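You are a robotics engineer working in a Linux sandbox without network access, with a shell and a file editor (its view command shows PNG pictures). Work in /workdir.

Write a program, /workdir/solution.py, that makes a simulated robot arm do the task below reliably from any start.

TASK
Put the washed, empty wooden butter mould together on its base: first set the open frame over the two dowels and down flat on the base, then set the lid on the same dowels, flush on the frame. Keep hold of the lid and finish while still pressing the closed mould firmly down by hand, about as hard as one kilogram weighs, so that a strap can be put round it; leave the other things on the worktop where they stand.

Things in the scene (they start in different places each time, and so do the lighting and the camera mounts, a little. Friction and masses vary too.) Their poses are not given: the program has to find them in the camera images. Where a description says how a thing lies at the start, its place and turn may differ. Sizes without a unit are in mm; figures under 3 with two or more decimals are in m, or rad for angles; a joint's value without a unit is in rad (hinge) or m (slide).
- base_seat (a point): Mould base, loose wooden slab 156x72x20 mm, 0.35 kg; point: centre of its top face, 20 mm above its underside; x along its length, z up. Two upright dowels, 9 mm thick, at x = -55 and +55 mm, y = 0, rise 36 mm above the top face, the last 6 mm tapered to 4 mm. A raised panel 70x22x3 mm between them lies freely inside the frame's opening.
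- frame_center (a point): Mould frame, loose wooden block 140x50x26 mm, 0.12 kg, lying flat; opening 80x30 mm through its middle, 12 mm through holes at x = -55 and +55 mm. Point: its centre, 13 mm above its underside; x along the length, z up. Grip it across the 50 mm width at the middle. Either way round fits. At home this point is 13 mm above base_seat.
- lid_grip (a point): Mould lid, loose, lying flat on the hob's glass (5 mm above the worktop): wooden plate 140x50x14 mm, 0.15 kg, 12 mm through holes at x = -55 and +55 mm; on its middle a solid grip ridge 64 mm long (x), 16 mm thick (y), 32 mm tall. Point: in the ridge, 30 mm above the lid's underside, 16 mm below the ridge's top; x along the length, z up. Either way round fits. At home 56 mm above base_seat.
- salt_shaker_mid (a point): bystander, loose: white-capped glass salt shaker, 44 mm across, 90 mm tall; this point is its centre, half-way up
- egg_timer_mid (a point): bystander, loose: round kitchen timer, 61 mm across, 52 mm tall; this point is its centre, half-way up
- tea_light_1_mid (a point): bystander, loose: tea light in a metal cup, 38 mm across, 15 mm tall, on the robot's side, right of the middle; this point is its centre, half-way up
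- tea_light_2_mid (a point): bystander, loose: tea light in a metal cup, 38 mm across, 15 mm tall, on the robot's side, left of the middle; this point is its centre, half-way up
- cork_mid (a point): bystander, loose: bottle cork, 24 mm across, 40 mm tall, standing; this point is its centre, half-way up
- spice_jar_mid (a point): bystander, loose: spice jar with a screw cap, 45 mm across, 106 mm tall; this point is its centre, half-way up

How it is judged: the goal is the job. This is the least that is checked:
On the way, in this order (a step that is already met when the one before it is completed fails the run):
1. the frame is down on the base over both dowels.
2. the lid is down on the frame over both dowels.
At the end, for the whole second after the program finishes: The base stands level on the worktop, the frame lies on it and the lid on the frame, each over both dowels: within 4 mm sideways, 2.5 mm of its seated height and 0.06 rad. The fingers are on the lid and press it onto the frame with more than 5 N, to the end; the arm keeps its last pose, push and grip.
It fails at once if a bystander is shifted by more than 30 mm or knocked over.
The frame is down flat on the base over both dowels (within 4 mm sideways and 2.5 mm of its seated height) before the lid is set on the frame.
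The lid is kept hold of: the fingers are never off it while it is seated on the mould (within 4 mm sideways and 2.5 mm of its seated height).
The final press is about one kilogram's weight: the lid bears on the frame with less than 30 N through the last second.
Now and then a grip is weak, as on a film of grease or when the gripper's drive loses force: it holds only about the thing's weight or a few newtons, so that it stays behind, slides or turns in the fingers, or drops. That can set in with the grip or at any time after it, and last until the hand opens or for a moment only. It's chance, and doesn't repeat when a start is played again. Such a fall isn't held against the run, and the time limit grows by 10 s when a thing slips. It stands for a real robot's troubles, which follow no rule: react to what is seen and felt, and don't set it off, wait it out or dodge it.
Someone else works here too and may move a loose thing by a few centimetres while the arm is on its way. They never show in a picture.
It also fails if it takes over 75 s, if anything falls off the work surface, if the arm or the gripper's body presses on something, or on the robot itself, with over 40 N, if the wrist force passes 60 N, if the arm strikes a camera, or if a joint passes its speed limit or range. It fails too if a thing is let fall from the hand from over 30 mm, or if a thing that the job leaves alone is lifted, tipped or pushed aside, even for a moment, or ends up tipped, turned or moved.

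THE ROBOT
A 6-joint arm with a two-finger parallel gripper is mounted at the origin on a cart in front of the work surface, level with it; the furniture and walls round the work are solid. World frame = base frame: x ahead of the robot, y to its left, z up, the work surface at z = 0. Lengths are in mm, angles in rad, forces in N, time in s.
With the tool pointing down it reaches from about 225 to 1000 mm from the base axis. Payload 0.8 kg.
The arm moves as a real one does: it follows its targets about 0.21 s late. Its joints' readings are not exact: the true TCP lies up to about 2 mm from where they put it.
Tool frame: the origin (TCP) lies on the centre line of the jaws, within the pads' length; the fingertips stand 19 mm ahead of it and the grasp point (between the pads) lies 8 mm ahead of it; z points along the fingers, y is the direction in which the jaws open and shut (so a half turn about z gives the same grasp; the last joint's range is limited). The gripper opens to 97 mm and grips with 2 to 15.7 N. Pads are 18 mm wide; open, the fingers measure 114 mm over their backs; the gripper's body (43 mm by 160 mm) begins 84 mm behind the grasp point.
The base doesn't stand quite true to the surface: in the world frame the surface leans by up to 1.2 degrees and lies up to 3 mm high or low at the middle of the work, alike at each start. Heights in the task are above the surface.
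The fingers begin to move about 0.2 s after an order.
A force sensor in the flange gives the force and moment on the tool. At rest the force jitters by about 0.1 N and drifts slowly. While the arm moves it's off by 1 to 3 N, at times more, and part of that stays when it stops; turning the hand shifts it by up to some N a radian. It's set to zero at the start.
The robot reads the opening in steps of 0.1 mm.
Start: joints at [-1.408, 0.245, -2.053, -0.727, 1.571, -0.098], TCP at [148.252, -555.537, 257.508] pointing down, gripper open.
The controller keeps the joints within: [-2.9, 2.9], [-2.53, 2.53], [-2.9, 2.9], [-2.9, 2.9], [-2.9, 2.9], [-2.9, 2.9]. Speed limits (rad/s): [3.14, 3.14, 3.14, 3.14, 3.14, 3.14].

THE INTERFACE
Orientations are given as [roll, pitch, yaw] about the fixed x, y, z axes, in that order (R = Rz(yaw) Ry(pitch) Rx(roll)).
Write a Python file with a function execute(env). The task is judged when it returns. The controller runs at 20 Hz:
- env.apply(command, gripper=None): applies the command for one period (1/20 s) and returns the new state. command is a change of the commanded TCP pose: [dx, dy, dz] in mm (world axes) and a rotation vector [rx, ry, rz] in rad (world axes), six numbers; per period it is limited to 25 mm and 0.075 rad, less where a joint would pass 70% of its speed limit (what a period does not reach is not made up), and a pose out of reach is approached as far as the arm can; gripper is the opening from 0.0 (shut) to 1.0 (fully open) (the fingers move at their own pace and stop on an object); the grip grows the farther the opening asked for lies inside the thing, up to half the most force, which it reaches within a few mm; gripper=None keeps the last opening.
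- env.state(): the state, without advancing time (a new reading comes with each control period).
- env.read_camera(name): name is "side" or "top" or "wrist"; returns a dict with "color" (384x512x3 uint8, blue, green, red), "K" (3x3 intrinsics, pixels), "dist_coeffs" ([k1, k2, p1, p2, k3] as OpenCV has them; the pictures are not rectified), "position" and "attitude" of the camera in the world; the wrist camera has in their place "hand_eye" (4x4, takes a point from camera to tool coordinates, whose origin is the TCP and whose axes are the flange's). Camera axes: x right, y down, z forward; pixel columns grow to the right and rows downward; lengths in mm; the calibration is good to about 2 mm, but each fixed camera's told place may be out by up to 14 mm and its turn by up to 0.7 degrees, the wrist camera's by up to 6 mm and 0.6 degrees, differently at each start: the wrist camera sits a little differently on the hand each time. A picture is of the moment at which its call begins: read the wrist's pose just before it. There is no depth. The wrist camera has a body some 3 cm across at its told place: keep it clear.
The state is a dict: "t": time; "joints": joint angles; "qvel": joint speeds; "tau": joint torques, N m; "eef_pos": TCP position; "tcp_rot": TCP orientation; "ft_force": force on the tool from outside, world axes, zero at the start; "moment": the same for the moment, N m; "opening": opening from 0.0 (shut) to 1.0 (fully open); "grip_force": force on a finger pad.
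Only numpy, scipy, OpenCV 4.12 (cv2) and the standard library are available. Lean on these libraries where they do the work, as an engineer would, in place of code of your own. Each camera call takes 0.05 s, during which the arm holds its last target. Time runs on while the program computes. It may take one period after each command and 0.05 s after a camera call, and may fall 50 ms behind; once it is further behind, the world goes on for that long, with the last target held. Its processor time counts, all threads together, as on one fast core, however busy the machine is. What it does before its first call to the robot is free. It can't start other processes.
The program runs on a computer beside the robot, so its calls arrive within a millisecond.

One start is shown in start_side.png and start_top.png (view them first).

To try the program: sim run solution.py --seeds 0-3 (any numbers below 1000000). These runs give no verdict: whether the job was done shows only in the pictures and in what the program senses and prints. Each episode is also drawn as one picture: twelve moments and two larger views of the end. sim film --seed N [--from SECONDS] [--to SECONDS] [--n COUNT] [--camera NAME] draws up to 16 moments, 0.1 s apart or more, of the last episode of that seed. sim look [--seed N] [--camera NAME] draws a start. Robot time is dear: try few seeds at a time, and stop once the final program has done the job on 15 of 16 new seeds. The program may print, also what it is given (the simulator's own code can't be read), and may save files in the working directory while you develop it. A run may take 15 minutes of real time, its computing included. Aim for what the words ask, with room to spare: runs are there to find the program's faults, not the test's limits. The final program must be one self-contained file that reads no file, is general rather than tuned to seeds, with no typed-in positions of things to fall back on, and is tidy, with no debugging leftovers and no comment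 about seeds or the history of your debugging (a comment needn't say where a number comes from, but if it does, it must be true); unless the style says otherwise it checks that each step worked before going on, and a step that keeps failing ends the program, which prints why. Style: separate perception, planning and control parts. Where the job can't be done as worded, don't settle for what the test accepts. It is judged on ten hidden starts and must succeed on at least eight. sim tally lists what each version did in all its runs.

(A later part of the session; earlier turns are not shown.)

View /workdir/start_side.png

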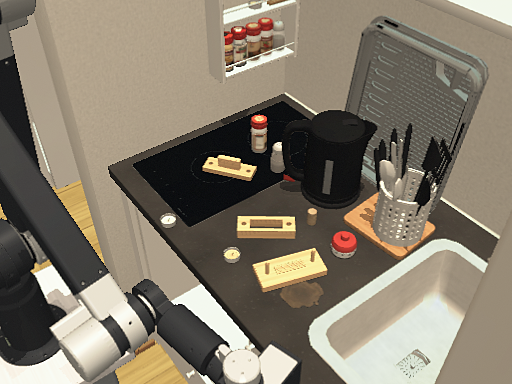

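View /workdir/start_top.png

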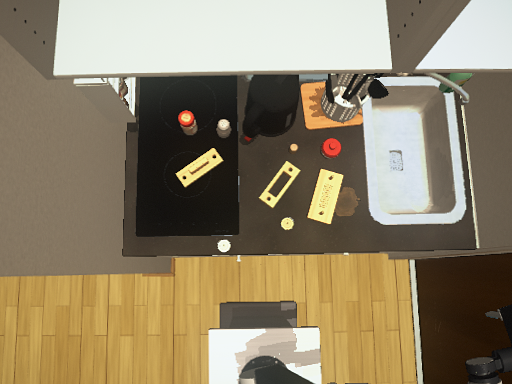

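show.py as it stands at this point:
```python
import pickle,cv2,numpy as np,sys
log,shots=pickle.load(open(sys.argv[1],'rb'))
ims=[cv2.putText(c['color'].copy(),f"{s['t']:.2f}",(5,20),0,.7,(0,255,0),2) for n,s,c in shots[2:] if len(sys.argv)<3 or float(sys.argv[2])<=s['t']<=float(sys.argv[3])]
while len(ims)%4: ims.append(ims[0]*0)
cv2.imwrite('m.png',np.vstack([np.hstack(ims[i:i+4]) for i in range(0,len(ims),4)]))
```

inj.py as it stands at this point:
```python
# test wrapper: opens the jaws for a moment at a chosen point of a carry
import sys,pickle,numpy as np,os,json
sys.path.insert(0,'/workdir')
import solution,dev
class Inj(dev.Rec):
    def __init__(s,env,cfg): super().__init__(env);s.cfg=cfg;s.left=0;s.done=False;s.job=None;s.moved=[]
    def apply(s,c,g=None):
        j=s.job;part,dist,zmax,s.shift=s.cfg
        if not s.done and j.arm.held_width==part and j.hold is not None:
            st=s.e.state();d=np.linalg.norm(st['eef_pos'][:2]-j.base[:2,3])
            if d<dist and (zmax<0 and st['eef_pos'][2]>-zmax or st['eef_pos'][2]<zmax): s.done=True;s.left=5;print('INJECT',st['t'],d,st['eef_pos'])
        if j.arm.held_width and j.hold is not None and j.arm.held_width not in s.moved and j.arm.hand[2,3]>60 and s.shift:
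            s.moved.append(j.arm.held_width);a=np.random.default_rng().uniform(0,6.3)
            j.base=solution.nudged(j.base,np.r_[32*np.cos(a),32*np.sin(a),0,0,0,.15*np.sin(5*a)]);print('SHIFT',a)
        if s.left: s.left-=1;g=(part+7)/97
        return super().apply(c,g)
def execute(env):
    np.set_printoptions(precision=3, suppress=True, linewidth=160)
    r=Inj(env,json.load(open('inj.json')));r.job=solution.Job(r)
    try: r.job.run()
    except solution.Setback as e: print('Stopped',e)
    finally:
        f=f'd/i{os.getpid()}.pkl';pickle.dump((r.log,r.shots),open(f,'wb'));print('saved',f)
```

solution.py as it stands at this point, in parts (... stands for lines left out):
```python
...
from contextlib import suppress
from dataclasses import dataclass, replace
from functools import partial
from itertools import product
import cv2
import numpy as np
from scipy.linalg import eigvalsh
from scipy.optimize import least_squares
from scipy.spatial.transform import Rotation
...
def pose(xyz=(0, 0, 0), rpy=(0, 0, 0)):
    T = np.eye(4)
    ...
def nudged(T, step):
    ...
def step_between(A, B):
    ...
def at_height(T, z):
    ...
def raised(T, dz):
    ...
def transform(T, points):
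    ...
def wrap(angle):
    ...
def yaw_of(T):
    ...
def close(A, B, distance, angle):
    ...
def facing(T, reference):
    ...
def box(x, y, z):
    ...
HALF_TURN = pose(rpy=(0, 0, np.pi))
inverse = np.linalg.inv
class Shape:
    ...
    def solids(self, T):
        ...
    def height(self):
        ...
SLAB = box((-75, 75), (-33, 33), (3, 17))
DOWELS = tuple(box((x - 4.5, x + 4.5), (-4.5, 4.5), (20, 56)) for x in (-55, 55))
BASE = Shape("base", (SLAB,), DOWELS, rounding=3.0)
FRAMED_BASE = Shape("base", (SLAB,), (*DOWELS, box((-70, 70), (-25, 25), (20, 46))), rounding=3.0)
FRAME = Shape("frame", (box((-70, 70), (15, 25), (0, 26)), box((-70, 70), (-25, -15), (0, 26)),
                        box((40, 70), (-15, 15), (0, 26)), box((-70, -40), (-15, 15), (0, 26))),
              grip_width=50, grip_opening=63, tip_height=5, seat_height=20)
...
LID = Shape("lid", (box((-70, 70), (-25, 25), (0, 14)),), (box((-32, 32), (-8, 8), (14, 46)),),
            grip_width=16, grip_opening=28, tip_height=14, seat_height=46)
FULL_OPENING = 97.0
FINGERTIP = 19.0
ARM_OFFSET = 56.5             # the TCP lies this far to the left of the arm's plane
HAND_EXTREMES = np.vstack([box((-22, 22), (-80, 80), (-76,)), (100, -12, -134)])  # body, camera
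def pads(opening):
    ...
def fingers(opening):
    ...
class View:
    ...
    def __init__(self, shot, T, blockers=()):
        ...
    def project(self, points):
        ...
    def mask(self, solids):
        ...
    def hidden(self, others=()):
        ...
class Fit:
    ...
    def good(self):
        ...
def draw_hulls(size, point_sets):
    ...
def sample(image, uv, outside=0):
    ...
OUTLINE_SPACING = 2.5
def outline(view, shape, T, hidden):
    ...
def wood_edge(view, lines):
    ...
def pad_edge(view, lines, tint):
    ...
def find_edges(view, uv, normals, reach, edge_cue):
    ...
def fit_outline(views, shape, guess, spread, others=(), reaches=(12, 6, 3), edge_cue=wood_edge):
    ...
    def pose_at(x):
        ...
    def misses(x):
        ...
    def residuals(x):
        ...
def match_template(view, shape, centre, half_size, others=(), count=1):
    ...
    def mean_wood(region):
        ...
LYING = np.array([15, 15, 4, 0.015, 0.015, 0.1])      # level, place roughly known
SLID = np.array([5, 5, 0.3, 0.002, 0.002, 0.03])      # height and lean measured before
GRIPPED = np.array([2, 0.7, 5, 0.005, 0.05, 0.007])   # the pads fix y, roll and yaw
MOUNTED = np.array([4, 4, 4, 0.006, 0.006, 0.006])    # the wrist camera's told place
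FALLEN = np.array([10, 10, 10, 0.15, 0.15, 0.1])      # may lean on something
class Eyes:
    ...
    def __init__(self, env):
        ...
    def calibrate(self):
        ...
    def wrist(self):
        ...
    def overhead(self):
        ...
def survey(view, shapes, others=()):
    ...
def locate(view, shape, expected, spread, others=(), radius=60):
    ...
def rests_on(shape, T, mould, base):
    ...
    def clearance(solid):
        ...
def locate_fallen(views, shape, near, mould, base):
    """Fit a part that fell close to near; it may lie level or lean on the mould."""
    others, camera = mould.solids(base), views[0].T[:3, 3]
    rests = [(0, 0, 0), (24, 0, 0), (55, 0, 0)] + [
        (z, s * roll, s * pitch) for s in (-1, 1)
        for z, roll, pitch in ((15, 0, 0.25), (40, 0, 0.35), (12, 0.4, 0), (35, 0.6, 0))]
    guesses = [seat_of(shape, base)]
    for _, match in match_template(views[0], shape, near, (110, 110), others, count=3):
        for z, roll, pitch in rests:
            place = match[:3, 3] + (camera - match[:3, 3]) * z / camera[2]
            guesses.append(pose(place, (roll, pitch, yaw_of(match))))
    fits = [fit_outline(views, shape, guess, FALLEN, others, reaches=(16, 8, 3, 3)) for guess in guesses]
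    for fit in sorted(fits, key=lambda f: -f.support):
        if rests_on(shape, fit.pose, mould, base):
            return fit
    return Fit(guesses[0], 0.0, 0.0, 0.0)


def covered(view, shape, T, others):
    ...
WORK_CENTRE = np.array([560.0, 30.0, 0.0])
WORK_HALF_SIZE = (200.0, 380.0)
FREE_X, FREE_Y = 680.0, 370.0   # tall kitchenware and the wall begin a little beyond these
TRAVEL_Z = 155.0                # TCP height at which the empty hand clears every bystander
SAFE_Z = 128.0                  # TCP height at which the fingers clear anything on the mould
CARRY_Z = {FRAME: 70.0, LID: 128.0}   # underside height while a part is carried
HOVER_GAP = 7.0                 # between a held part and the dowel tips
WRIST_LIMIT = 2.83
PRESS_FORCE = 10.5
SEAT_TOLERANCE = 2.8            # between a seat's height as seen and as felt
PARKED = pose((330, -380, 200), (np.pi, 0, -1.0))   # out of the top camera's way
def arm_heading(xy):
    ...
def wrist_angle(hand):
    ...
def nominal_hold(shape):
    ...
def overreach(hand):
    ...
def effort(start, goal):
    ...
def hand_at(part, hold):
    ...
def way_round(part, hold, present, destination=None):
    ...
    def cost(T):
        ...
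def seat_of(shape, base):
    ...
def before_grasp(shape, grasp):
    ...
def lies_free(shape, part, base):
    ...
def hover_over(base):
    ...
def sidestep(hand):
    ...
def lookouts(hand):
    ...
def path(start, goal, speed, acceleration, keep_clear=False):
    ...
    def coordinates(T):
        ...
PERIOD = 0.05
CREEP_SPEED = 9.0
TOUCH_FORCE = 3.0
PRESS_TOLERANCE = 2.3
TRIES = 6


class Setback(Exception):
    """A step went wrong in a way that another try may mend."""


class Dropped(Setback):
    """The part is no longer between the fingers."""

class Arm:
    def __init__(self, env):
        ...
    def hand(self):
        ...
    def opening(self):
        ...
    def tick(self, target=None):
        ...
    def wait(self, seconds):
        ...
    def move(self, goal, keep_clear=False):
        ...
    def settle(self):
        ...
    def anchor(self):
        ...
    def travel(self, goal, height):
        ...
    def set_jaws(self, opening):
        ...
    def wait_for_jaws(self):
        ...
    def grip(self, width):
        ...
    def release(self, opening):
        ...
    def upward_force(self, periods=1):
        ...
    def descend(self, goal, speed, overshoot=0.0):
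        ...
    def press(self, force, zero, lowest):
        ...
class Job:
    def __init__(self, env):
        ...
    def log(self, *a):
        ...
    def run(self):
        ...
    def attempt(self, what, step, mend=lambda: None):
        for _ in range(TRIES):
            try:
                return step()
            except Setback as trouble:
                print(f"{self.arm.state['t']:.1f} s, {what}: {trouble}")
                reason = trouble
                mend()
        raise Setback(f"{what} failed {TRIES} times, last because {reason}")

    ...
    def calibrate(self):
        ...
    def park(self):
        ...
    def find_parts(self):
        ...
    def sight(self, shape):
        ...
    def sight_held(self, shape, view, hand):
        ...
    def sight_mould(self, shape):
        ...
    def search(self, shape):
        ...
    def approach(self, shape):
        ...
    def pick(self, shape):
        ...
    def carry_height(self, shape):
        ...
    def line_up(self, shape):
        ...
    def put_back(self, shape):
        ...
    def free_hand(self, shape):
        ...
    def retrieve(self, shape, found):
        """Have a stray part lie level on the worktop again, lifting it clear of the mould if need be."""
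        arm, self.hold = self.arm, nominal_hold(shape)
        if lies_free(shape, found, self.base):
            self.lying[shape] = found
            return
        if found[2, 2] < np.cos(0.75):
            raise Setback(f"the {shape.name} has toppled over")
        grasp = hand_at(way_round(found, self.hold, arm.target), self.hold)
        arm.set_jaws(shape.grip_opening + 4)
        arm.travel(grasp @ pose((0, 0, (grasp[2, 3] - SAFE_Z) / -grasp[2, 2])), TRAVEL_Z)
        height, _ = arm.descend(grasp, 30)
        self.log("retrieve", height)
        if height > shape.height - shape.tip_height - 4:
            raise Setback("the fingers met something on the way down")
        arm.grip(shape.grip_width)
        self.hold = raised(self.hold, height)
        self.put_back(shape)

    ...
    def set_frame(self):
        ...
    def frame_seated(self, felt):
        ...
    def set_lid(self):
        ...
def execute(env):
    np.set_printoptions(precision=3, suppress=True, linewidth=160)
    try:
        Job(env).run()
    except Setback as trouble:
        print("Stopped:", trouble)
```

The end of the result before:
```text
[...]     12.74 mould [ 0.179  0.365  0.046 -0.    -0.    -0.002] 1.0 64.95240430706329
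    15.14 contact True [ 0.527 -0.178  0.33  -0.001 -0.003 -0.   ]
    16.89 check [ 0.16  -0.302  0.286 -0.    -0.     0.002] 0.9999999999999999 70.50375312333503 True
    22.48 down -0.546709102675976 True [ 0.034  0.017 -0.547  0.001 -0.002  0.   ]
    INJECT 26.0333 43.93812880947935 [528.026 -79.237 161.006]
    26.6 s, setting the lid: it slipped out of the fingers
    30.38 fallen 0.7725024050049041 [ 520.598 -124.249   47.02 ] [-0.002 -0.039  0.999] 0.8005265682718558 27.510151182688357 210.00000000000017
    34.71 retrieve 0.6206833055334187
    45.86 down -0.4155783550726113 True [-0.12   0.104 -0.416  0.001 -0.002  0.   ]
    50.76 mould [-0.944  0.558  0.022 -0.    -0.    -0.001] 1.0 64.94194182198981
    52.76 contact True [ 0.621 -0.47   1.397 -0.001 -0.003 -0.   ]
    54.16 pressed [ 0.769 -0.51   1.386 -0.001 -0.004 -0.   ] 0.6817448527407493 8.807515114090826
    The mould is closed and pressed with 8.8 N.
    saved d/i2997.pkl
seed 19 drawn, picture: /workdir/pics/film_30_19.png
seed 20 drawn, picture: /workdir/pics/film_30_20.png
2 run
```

```bash
cd /workdir; python3 show.py d/i2961.pkl 27 46; cp m.png a.png; python3 show.py d/i2962.pkl 27 30; python3 -c "
import cv2,numpy as np;cv2.imwrite('m2.png',np.vstack([cv2.imread('a.png'),cv2.imread('m.png')]))"; sim film --seed 17 --from 25.7 --to 27.2 --n 12 --camera side
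```

View /workdir/m2.png

View /workdir/pics/part_2_17.png

```text
picture: /workdir/pics/part_2_17.png
```

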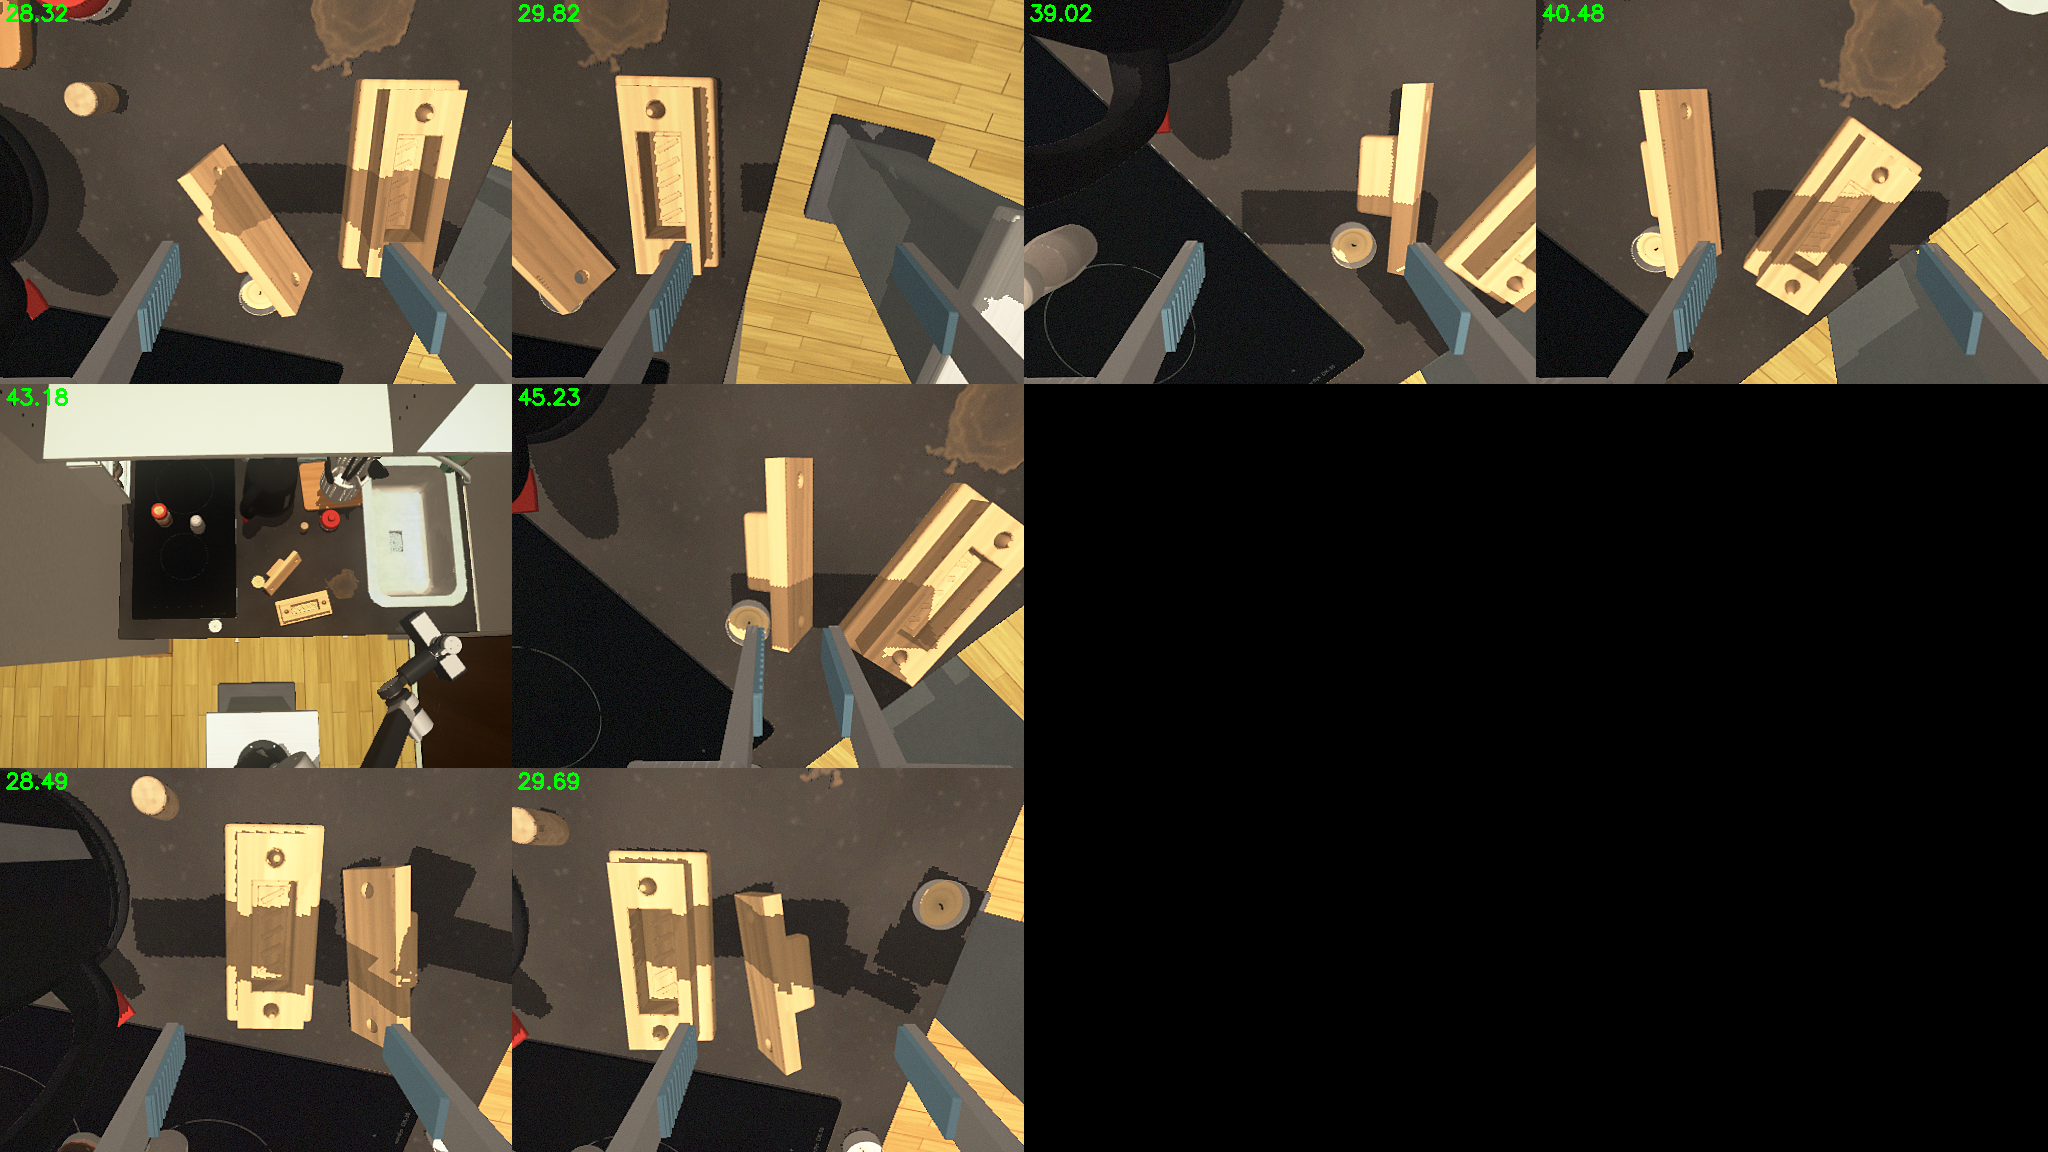

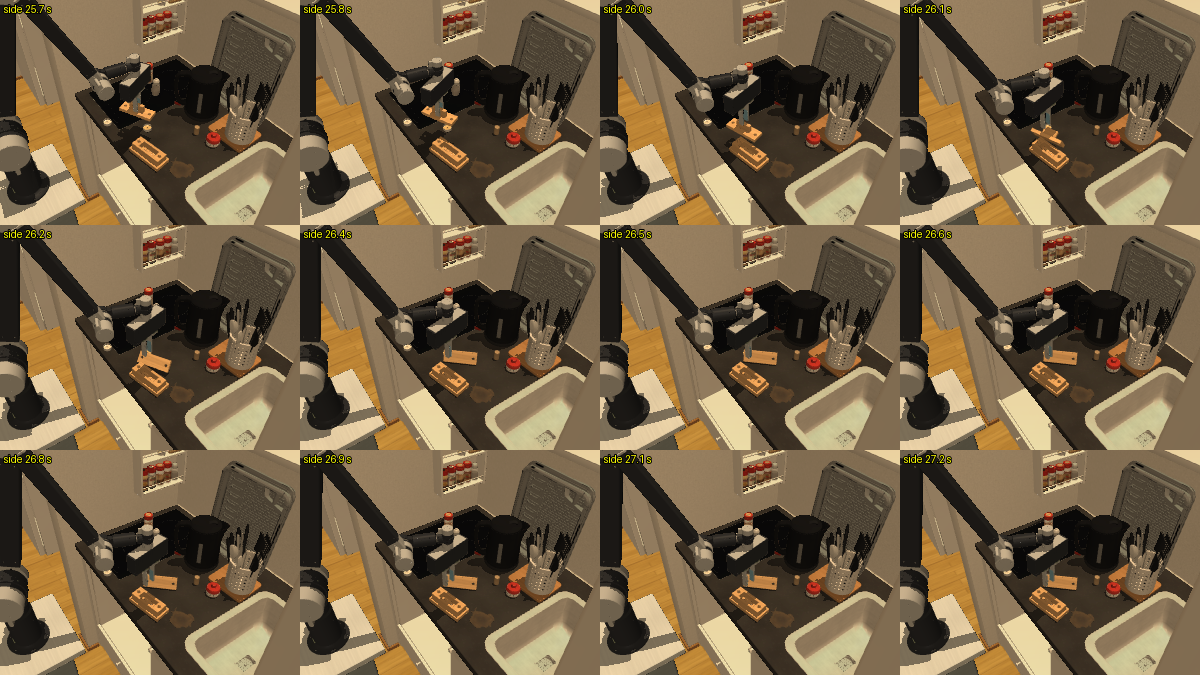

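```bash
cd /workdir; python3 - <<'E'
s=open('solution.py').read()
def rep(a,b,n=1):
    global s
    assert s.count(a)==n,(a,s.count(a))
    s=s.replace(a,b)
rep("(35, 0.6, 0))]","(35, 0.6, 0), (25, 1.3, 0))]")
rep('raise Setback(f"the {shape.name} has toppled over")','raise Failure(f"the {shape.name} has toppled onto its side and can\'t be righted")')
rep('raise Setback(f"{what} failed','raise Failure(f"{what} failed')
rep('class Setback(Exception):','class Failure(Exception):\n    """The job can\'t be finished."""\n\n\nclass Setback(Exception):')
rep('''    except Setback as trouble:
        print("Stopped:"''','''    except Failure as trouble:
        print("Stopped:"''')
open('solution.py','w').write(s)
E
sed -i 's/ and j.arm.hand\[2,3\]>60//; s/solution.Setback/solution.Failure/' inj.py; echo '[0,0,0,1]' > inj.json; sim run inj.py --seeds 21-24 2>&1 | grep -v -e survey -e calib -e sight
```

```text
seed 21: ran (39.02 s, 1.12 s of it while the program computed)
  peaks (forces smoothed over 0.04 s; joint_speed as a share of its limit): {'wrist_N': 9.81, 'joint_speed': 0.35}
  printed:
    3.48 base [ 492.69  -208.639   -0.993] [-0.    -0.023  1.   ] 0.9999999999999999 117.68373112448224
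    9.91 down -0.12724808850693137 False [-1.288 -0.271 -0.127  0.001  0.002 -0.001]
    SHIFT 0.016081923228585714
    11.16 held [ 1.143 -0.136 -0.354 -0.001 -0.001 -0.001] 0.8921515341111551 134.40231533741678
    14.61 held [-0.496 -0.053  0.843 -0.001 -0.03   0.001] 0.5110156602228497 15.157813307316534
    14.61 mould [-32.456   0.071  -0.283  -0.      0.     -0.01 ] 0.9877792054020285 77.69663584776856
    15.68 held [ 1.072 -0.158 -0.559 -0.002  0.008 -0.003] 0.9999999999999997 22.405385072177904
    15.68 mould [ 0.641 -0.177  0.046 -0.    -0.     0.   ] 1.0 64.90478907265584
    17.93 contact True [ 0.081 -1.112  1.694 -0.002 -0.002 -0.001]
    19.68 check [-0.079 -0.325  0.008 -0.     0.    -0.001] 0.9999999999999999 73.00928221077227 True
    25.93 down -0.860764614801262 True [ 0.185  0.164 -0.861  0.001 -0.003  0.   ]
    SHIFT 4.885936100256582
    27.23 held [ 0.41  -0.005 -0.292 -0.012 -0.003 -0.   ] 1.0 81.50362564058699
    31.52 held [ 0.399  0.283  0.234 -0.012 -0.012 -0.002] 1.0 26.85998426157681
    31.52 mould [-3.958 23.507 -0.02  -0.    -0.002  0.092] 0.9230769230769232 0.0
    32.72 held [ 0.112  0.21   0.202 -0.012 -0.006 -0.003] 1.0000000000000002 70.79714857121704
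    32.72 mould [-3.594 34.236  0.093 -0.    -0.002  0.103] 0.6423546180827475 39.123582259706545
    33.92 held [ 0.008  0.256  0.471 -0.012 -0.009 -0.001] 0.9999999999999999 31.54423609997646
    33.92 mould [-1.829 -2.523 -0.009 -0.     0.    -0.005] 0.9999999999999999 65.01312441571305
    34.37 held [ 0.564  0.113 -0.131 -0.012 -0.008 -0.001] 0.9999999999999999 24.61982686861393
    34.37 mould [-0.007  0.004  0.055 -0.     0.    -0.001] 0.9999999999999999 65.0159542389852
    36.32 contact True [ 0.611 -0.761  1.868 -0.002 -0.003 -0.   ]
    37.72 pressed [ 0.711 -0.827  1.873 -0.002 -0.003 -0.   ] 1.5862758455431845 10.861926642867328
    The mould is closed and pressed with 10.9 N.
    saved d/i3095.pkl
seed 22: ran (36.17 s, 0.77 s of it while the program computed)
  peaks (forces smoothed over 0.04 s; joint_speed as a share of its limit): {'wrist_N': 8.77, 'joint_speed': 0.34}
  printed:
    4.16 base [609.599 -48.694   0.871] [ 0.002 -0.008  1.   ] 0.9999999999999999 117.98051639193417
    10.16 down 0.10532629347317979 False [-0.541  0.29   0.105  0.001  0.001  0.   ]
    SHIFT 1.8898295112802583
    11.41 held [-0.145 -0.169  0.095  0.001  0.    -0.   ] 0.9182038801854743 124.60627938273441
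    14.76 held [-1.299 -0.194 -0.114  0.001  0.001  0.001] 0.4740418223834699 7.798661564968733
    14.76 mould [  9.738 -30.576  -0.134   0.      0.      0.004] 0.9999999999999998 97.65810838231803
    15.77 held [-0.088 -0.298 -0.474  0.     0.007 -0.002] 0.9114454227313719 18.35593034865388
    15.77 mould [-0.182  0.293  0.02   0.    -0.     0.   ] 1.0 64.97074088588766
    18.12 contact True [ 0.531 -0.483  0.995 -0.    -0.003 -0.   ]
    19.82 check [ 0.375 -0.103  0.031  0.    -0.    -0.   ] 0.9669040919564963 70.50804053863257 True
    25.42 down -0.23887249545998657 True [-0.122  0.517 -0.239  0.001 -0.002  0.   ]
    SHIFT 3.6860978273839873
    26.72 held [ 1.067 -0.427 -0.334  0.011 -0.008 -0.002] 0.943129010984717 74.4146568149423
    30.37 held [ 0.519 -0.18   0.397  0.012 -0.012 -0.002] 0.9999999999999999 28.664223601467953
    30.37 mould [27.667 16.658 -0.077  0.    -0.001  0.061] 1.0 67.6594525592397
    31.42 held [ 0.512 -0.194  0.379  0.012 -0.011 -0.002] 0.9999999999999999 28.672717584605046
    31.42 mould [-0.512  0.008  0.032 -0.    -0.     0.   ] 0.9999999999999999 64.96656962754463
    33.47 contact True [ 0.982 -0.298  1.371 -0.001 -0.004  0.   ]
    34.87 pressed [ 1.093 -0.312  1.366 -0.001 -0.005  0.   ] 1.0243273320821231 9.483882449614734
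    The mould is closed and pressed with 9.5 N.
    saved d/i3097.pkl
seed 23: ran (44.38 s, 0.88 s of it while the program computed)
  peaks (forces smoothed over 0.04 s; joint_speed as a share of its limit): {'wrist_N': 9.74, 'joint_speed': 0.51}; upsets: ['mould_frame was moved 27 mm at 2.5 s']
  printed:
    3.38 base [ 468.209 -198.606    0.218] [ 0.003 -0.009  1.   ] 0.9999999999999999 117.9861945950216
    9.43 down 0.026230876143198856 False [-0.641 -0.033  0.026  0.     0.001 -0.   ]
    SHIFT 1.7923778059978615
    10.68 held [-0.09  -0.095  0.329 -0.002 -0.002  0.001] 1.0 138.30366230834002
    13.78 held [ 0.153 -0.22  -0.36  -0.003  0.008 -0.002] 0.6291622566140365 24.125140160201234
    13.78 mould [  6.846 -31.657   0.108   0.001   0.001  -0.062] 0.9999999999999998 81.45707998390321
    14.78 held [-0.09  -0.194 -0.406 -0.003 -0.    -0.001] 0.5784484162168794 21.48370514108592
    14.78 mould [ 0.253  0.211 -0.038  0.     0.    -0.004] 1.0 64.96323384799473
    17.18 contact True [ 0.136 -0.602  0.03  -0.001 -0.002 -0.001]
    18.93 check [ 0.128 -0.116  0.127  0.     0.    -0.001] 1.0000000000000002 70.52313446814819 True
    24.77 down -0.5339460017784603 True [ 0.379  0.265 -0.534  0.001 -0.003  0.   ]
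    SHIFT 4.305674060057821
    26.07 held [ 0.511 -0.121 10.57  -0.003 -0.008 -0.002] 0.9723641445439045 79.10150090674645
    26.1 s, setting the lid: the lid slid in the fingers
    33.17 down -0.4028093540152895 True [ 0.522  0.202 -0.403  0.001 -0.003 -0.   ]
    34.48 held [ 0.111 -0.192 -0.593 -0.003 -0.02  -0.003] 1.0000000000000002 61.53443241294855
    38.52 held [ 0.004 -0.205 -0.483 -0.003 -0.027 -0.001] 0.9999999999999997 11.642491178700995
    38.52 mould [12.872 29.09   0.029 -0.     0.001 -0.067] 1.0 17.450801944991042
    39.62 held [ 0.119 -0.197 -0.529 -0.003 -0.027 -0.001] 1.0000000000000002 11.653232258769881
    39.62 mould [-0.143  0.241 -0.033  0.     0.     0.   ] 1.0 64.97305268034893
    41.67 contact True [ 0.397 -0.399  0.65  -0.001 -0.002 -0.   ]
    43.08 pressed [ 0.539 -0.443  0.646 -0.003 -0.002  0.   ] 0.05173548169742048 9.309078828934025
    The mould is closed and pressed with 9.3 N.
    saved d/i3096.pkl
seed 24: ran (38.48 s, 1.03 s of it while the program computed)
  peaks (forces smoothed over 0.04 s; joint_speed as a share of its limit): {'wrist_N': 9.39, 'joint_speed': 0.52}; upsets: ['mould_frame was moved 35 mm at 2.3 s']
  printed:
    3.83 base [480.083 -61.445   0.828] [-0.005 -0.007  1.   ] 0.9999999999999999 117.77909170697538
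    9.23 down -0.053760937802927344 False [-1.123  0.006 -0.054  0.001  0.002 -0.   ]
    SHIFT 0.8260954659818486
    10.48 held [ 0.266 -0.03  -0.127 -0.006 -0.003 -0.   ] 0.8188135237879343 140.33456253376883
    12.78 held [ 0.196 -0.039 -0.445 -0.006  0.003 -0.002] 0.8157392459659393 22.36838045727039
    12.78 mould [-19.223 -19.525  -0.001  -0.001  -0.001   0.121] 0.5005628737395381 8.326672684688674e-16
    13.97 held [ 0.227  0.043  0.21  -0.005 -0.006  0.001] 0.7718988990907538 123.00275038432696
    13.97 mould [-21.805 -22.672  -0.008  -0.001  -0.      0.127] 0.9683916101362638 73.22385742585256
    15.23 held [ 0.293 -0.074 -0.469 -0.006  0.007 -0.002] 0.6439778465910195 13.782575302134434
    15.23 mould [ 0.276 -0.272  0.023  0.    -0.    -0.001] 0.9999999999999999 24.948081372882946
    17.48 contact True [ 0.216 -0.147  1.385 -0.    -0.002 -0.   ]
    19.23 check [ 0.079 -0.104  0.078  0.     0.    -0.001] 0.9999999999999998 73.0146817152709 True
    27.23 down -0.5362886714881157 True [ 0.581  0.092 -0.536  0.001 -0.003 -0.   ]
    SHIFT 2.3125513182616526
    28.53 held [-0.354  0.287 -0.149 -0.018 -0.005  0.003] 0.9726855877102701 81.829774954239
    32.43 held [ 0.103 -0.019  6.789 -0.018 -0.009  0.   ] 0.9150946921852844 22.379688390638933
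    32.43 mould [ 20.884 -24.403   0.026  -0.001  -0.001   0.127] 0.9999999999999998 76.7977832225377
    33.83 held [-0.03  -0.072  6.464 -0.018 -0.019 -0.001] 1.0 22.42172468428418
    33.83 mould [ 0.076  0.48  -0.018  0.    -0.    -0.001] 1.0 64.92731982731686
    35.78 contact True [ 1.524 -0.988  2.073 -0.002 -0.005 -0.001]
    37.18 pressed [ 1.593 -1.036  1.951 -0.002 -0.005 -0.001] 8.733794847147749 8.8705807210167
    The mould is closed and pressed with 8.9 N.
    saved d/i3099.pkl
seed 21 drawn, picture: /workdir/pics/film_34_21.png
seed 22 drawn, picture: /workdir/pics/film_34_22.png
seed 23 drawn, picture: /workdir/pics/film_34_23.png
seed 24 drawn, picture: /workdir/pics/film_34_24.png
4 run
```

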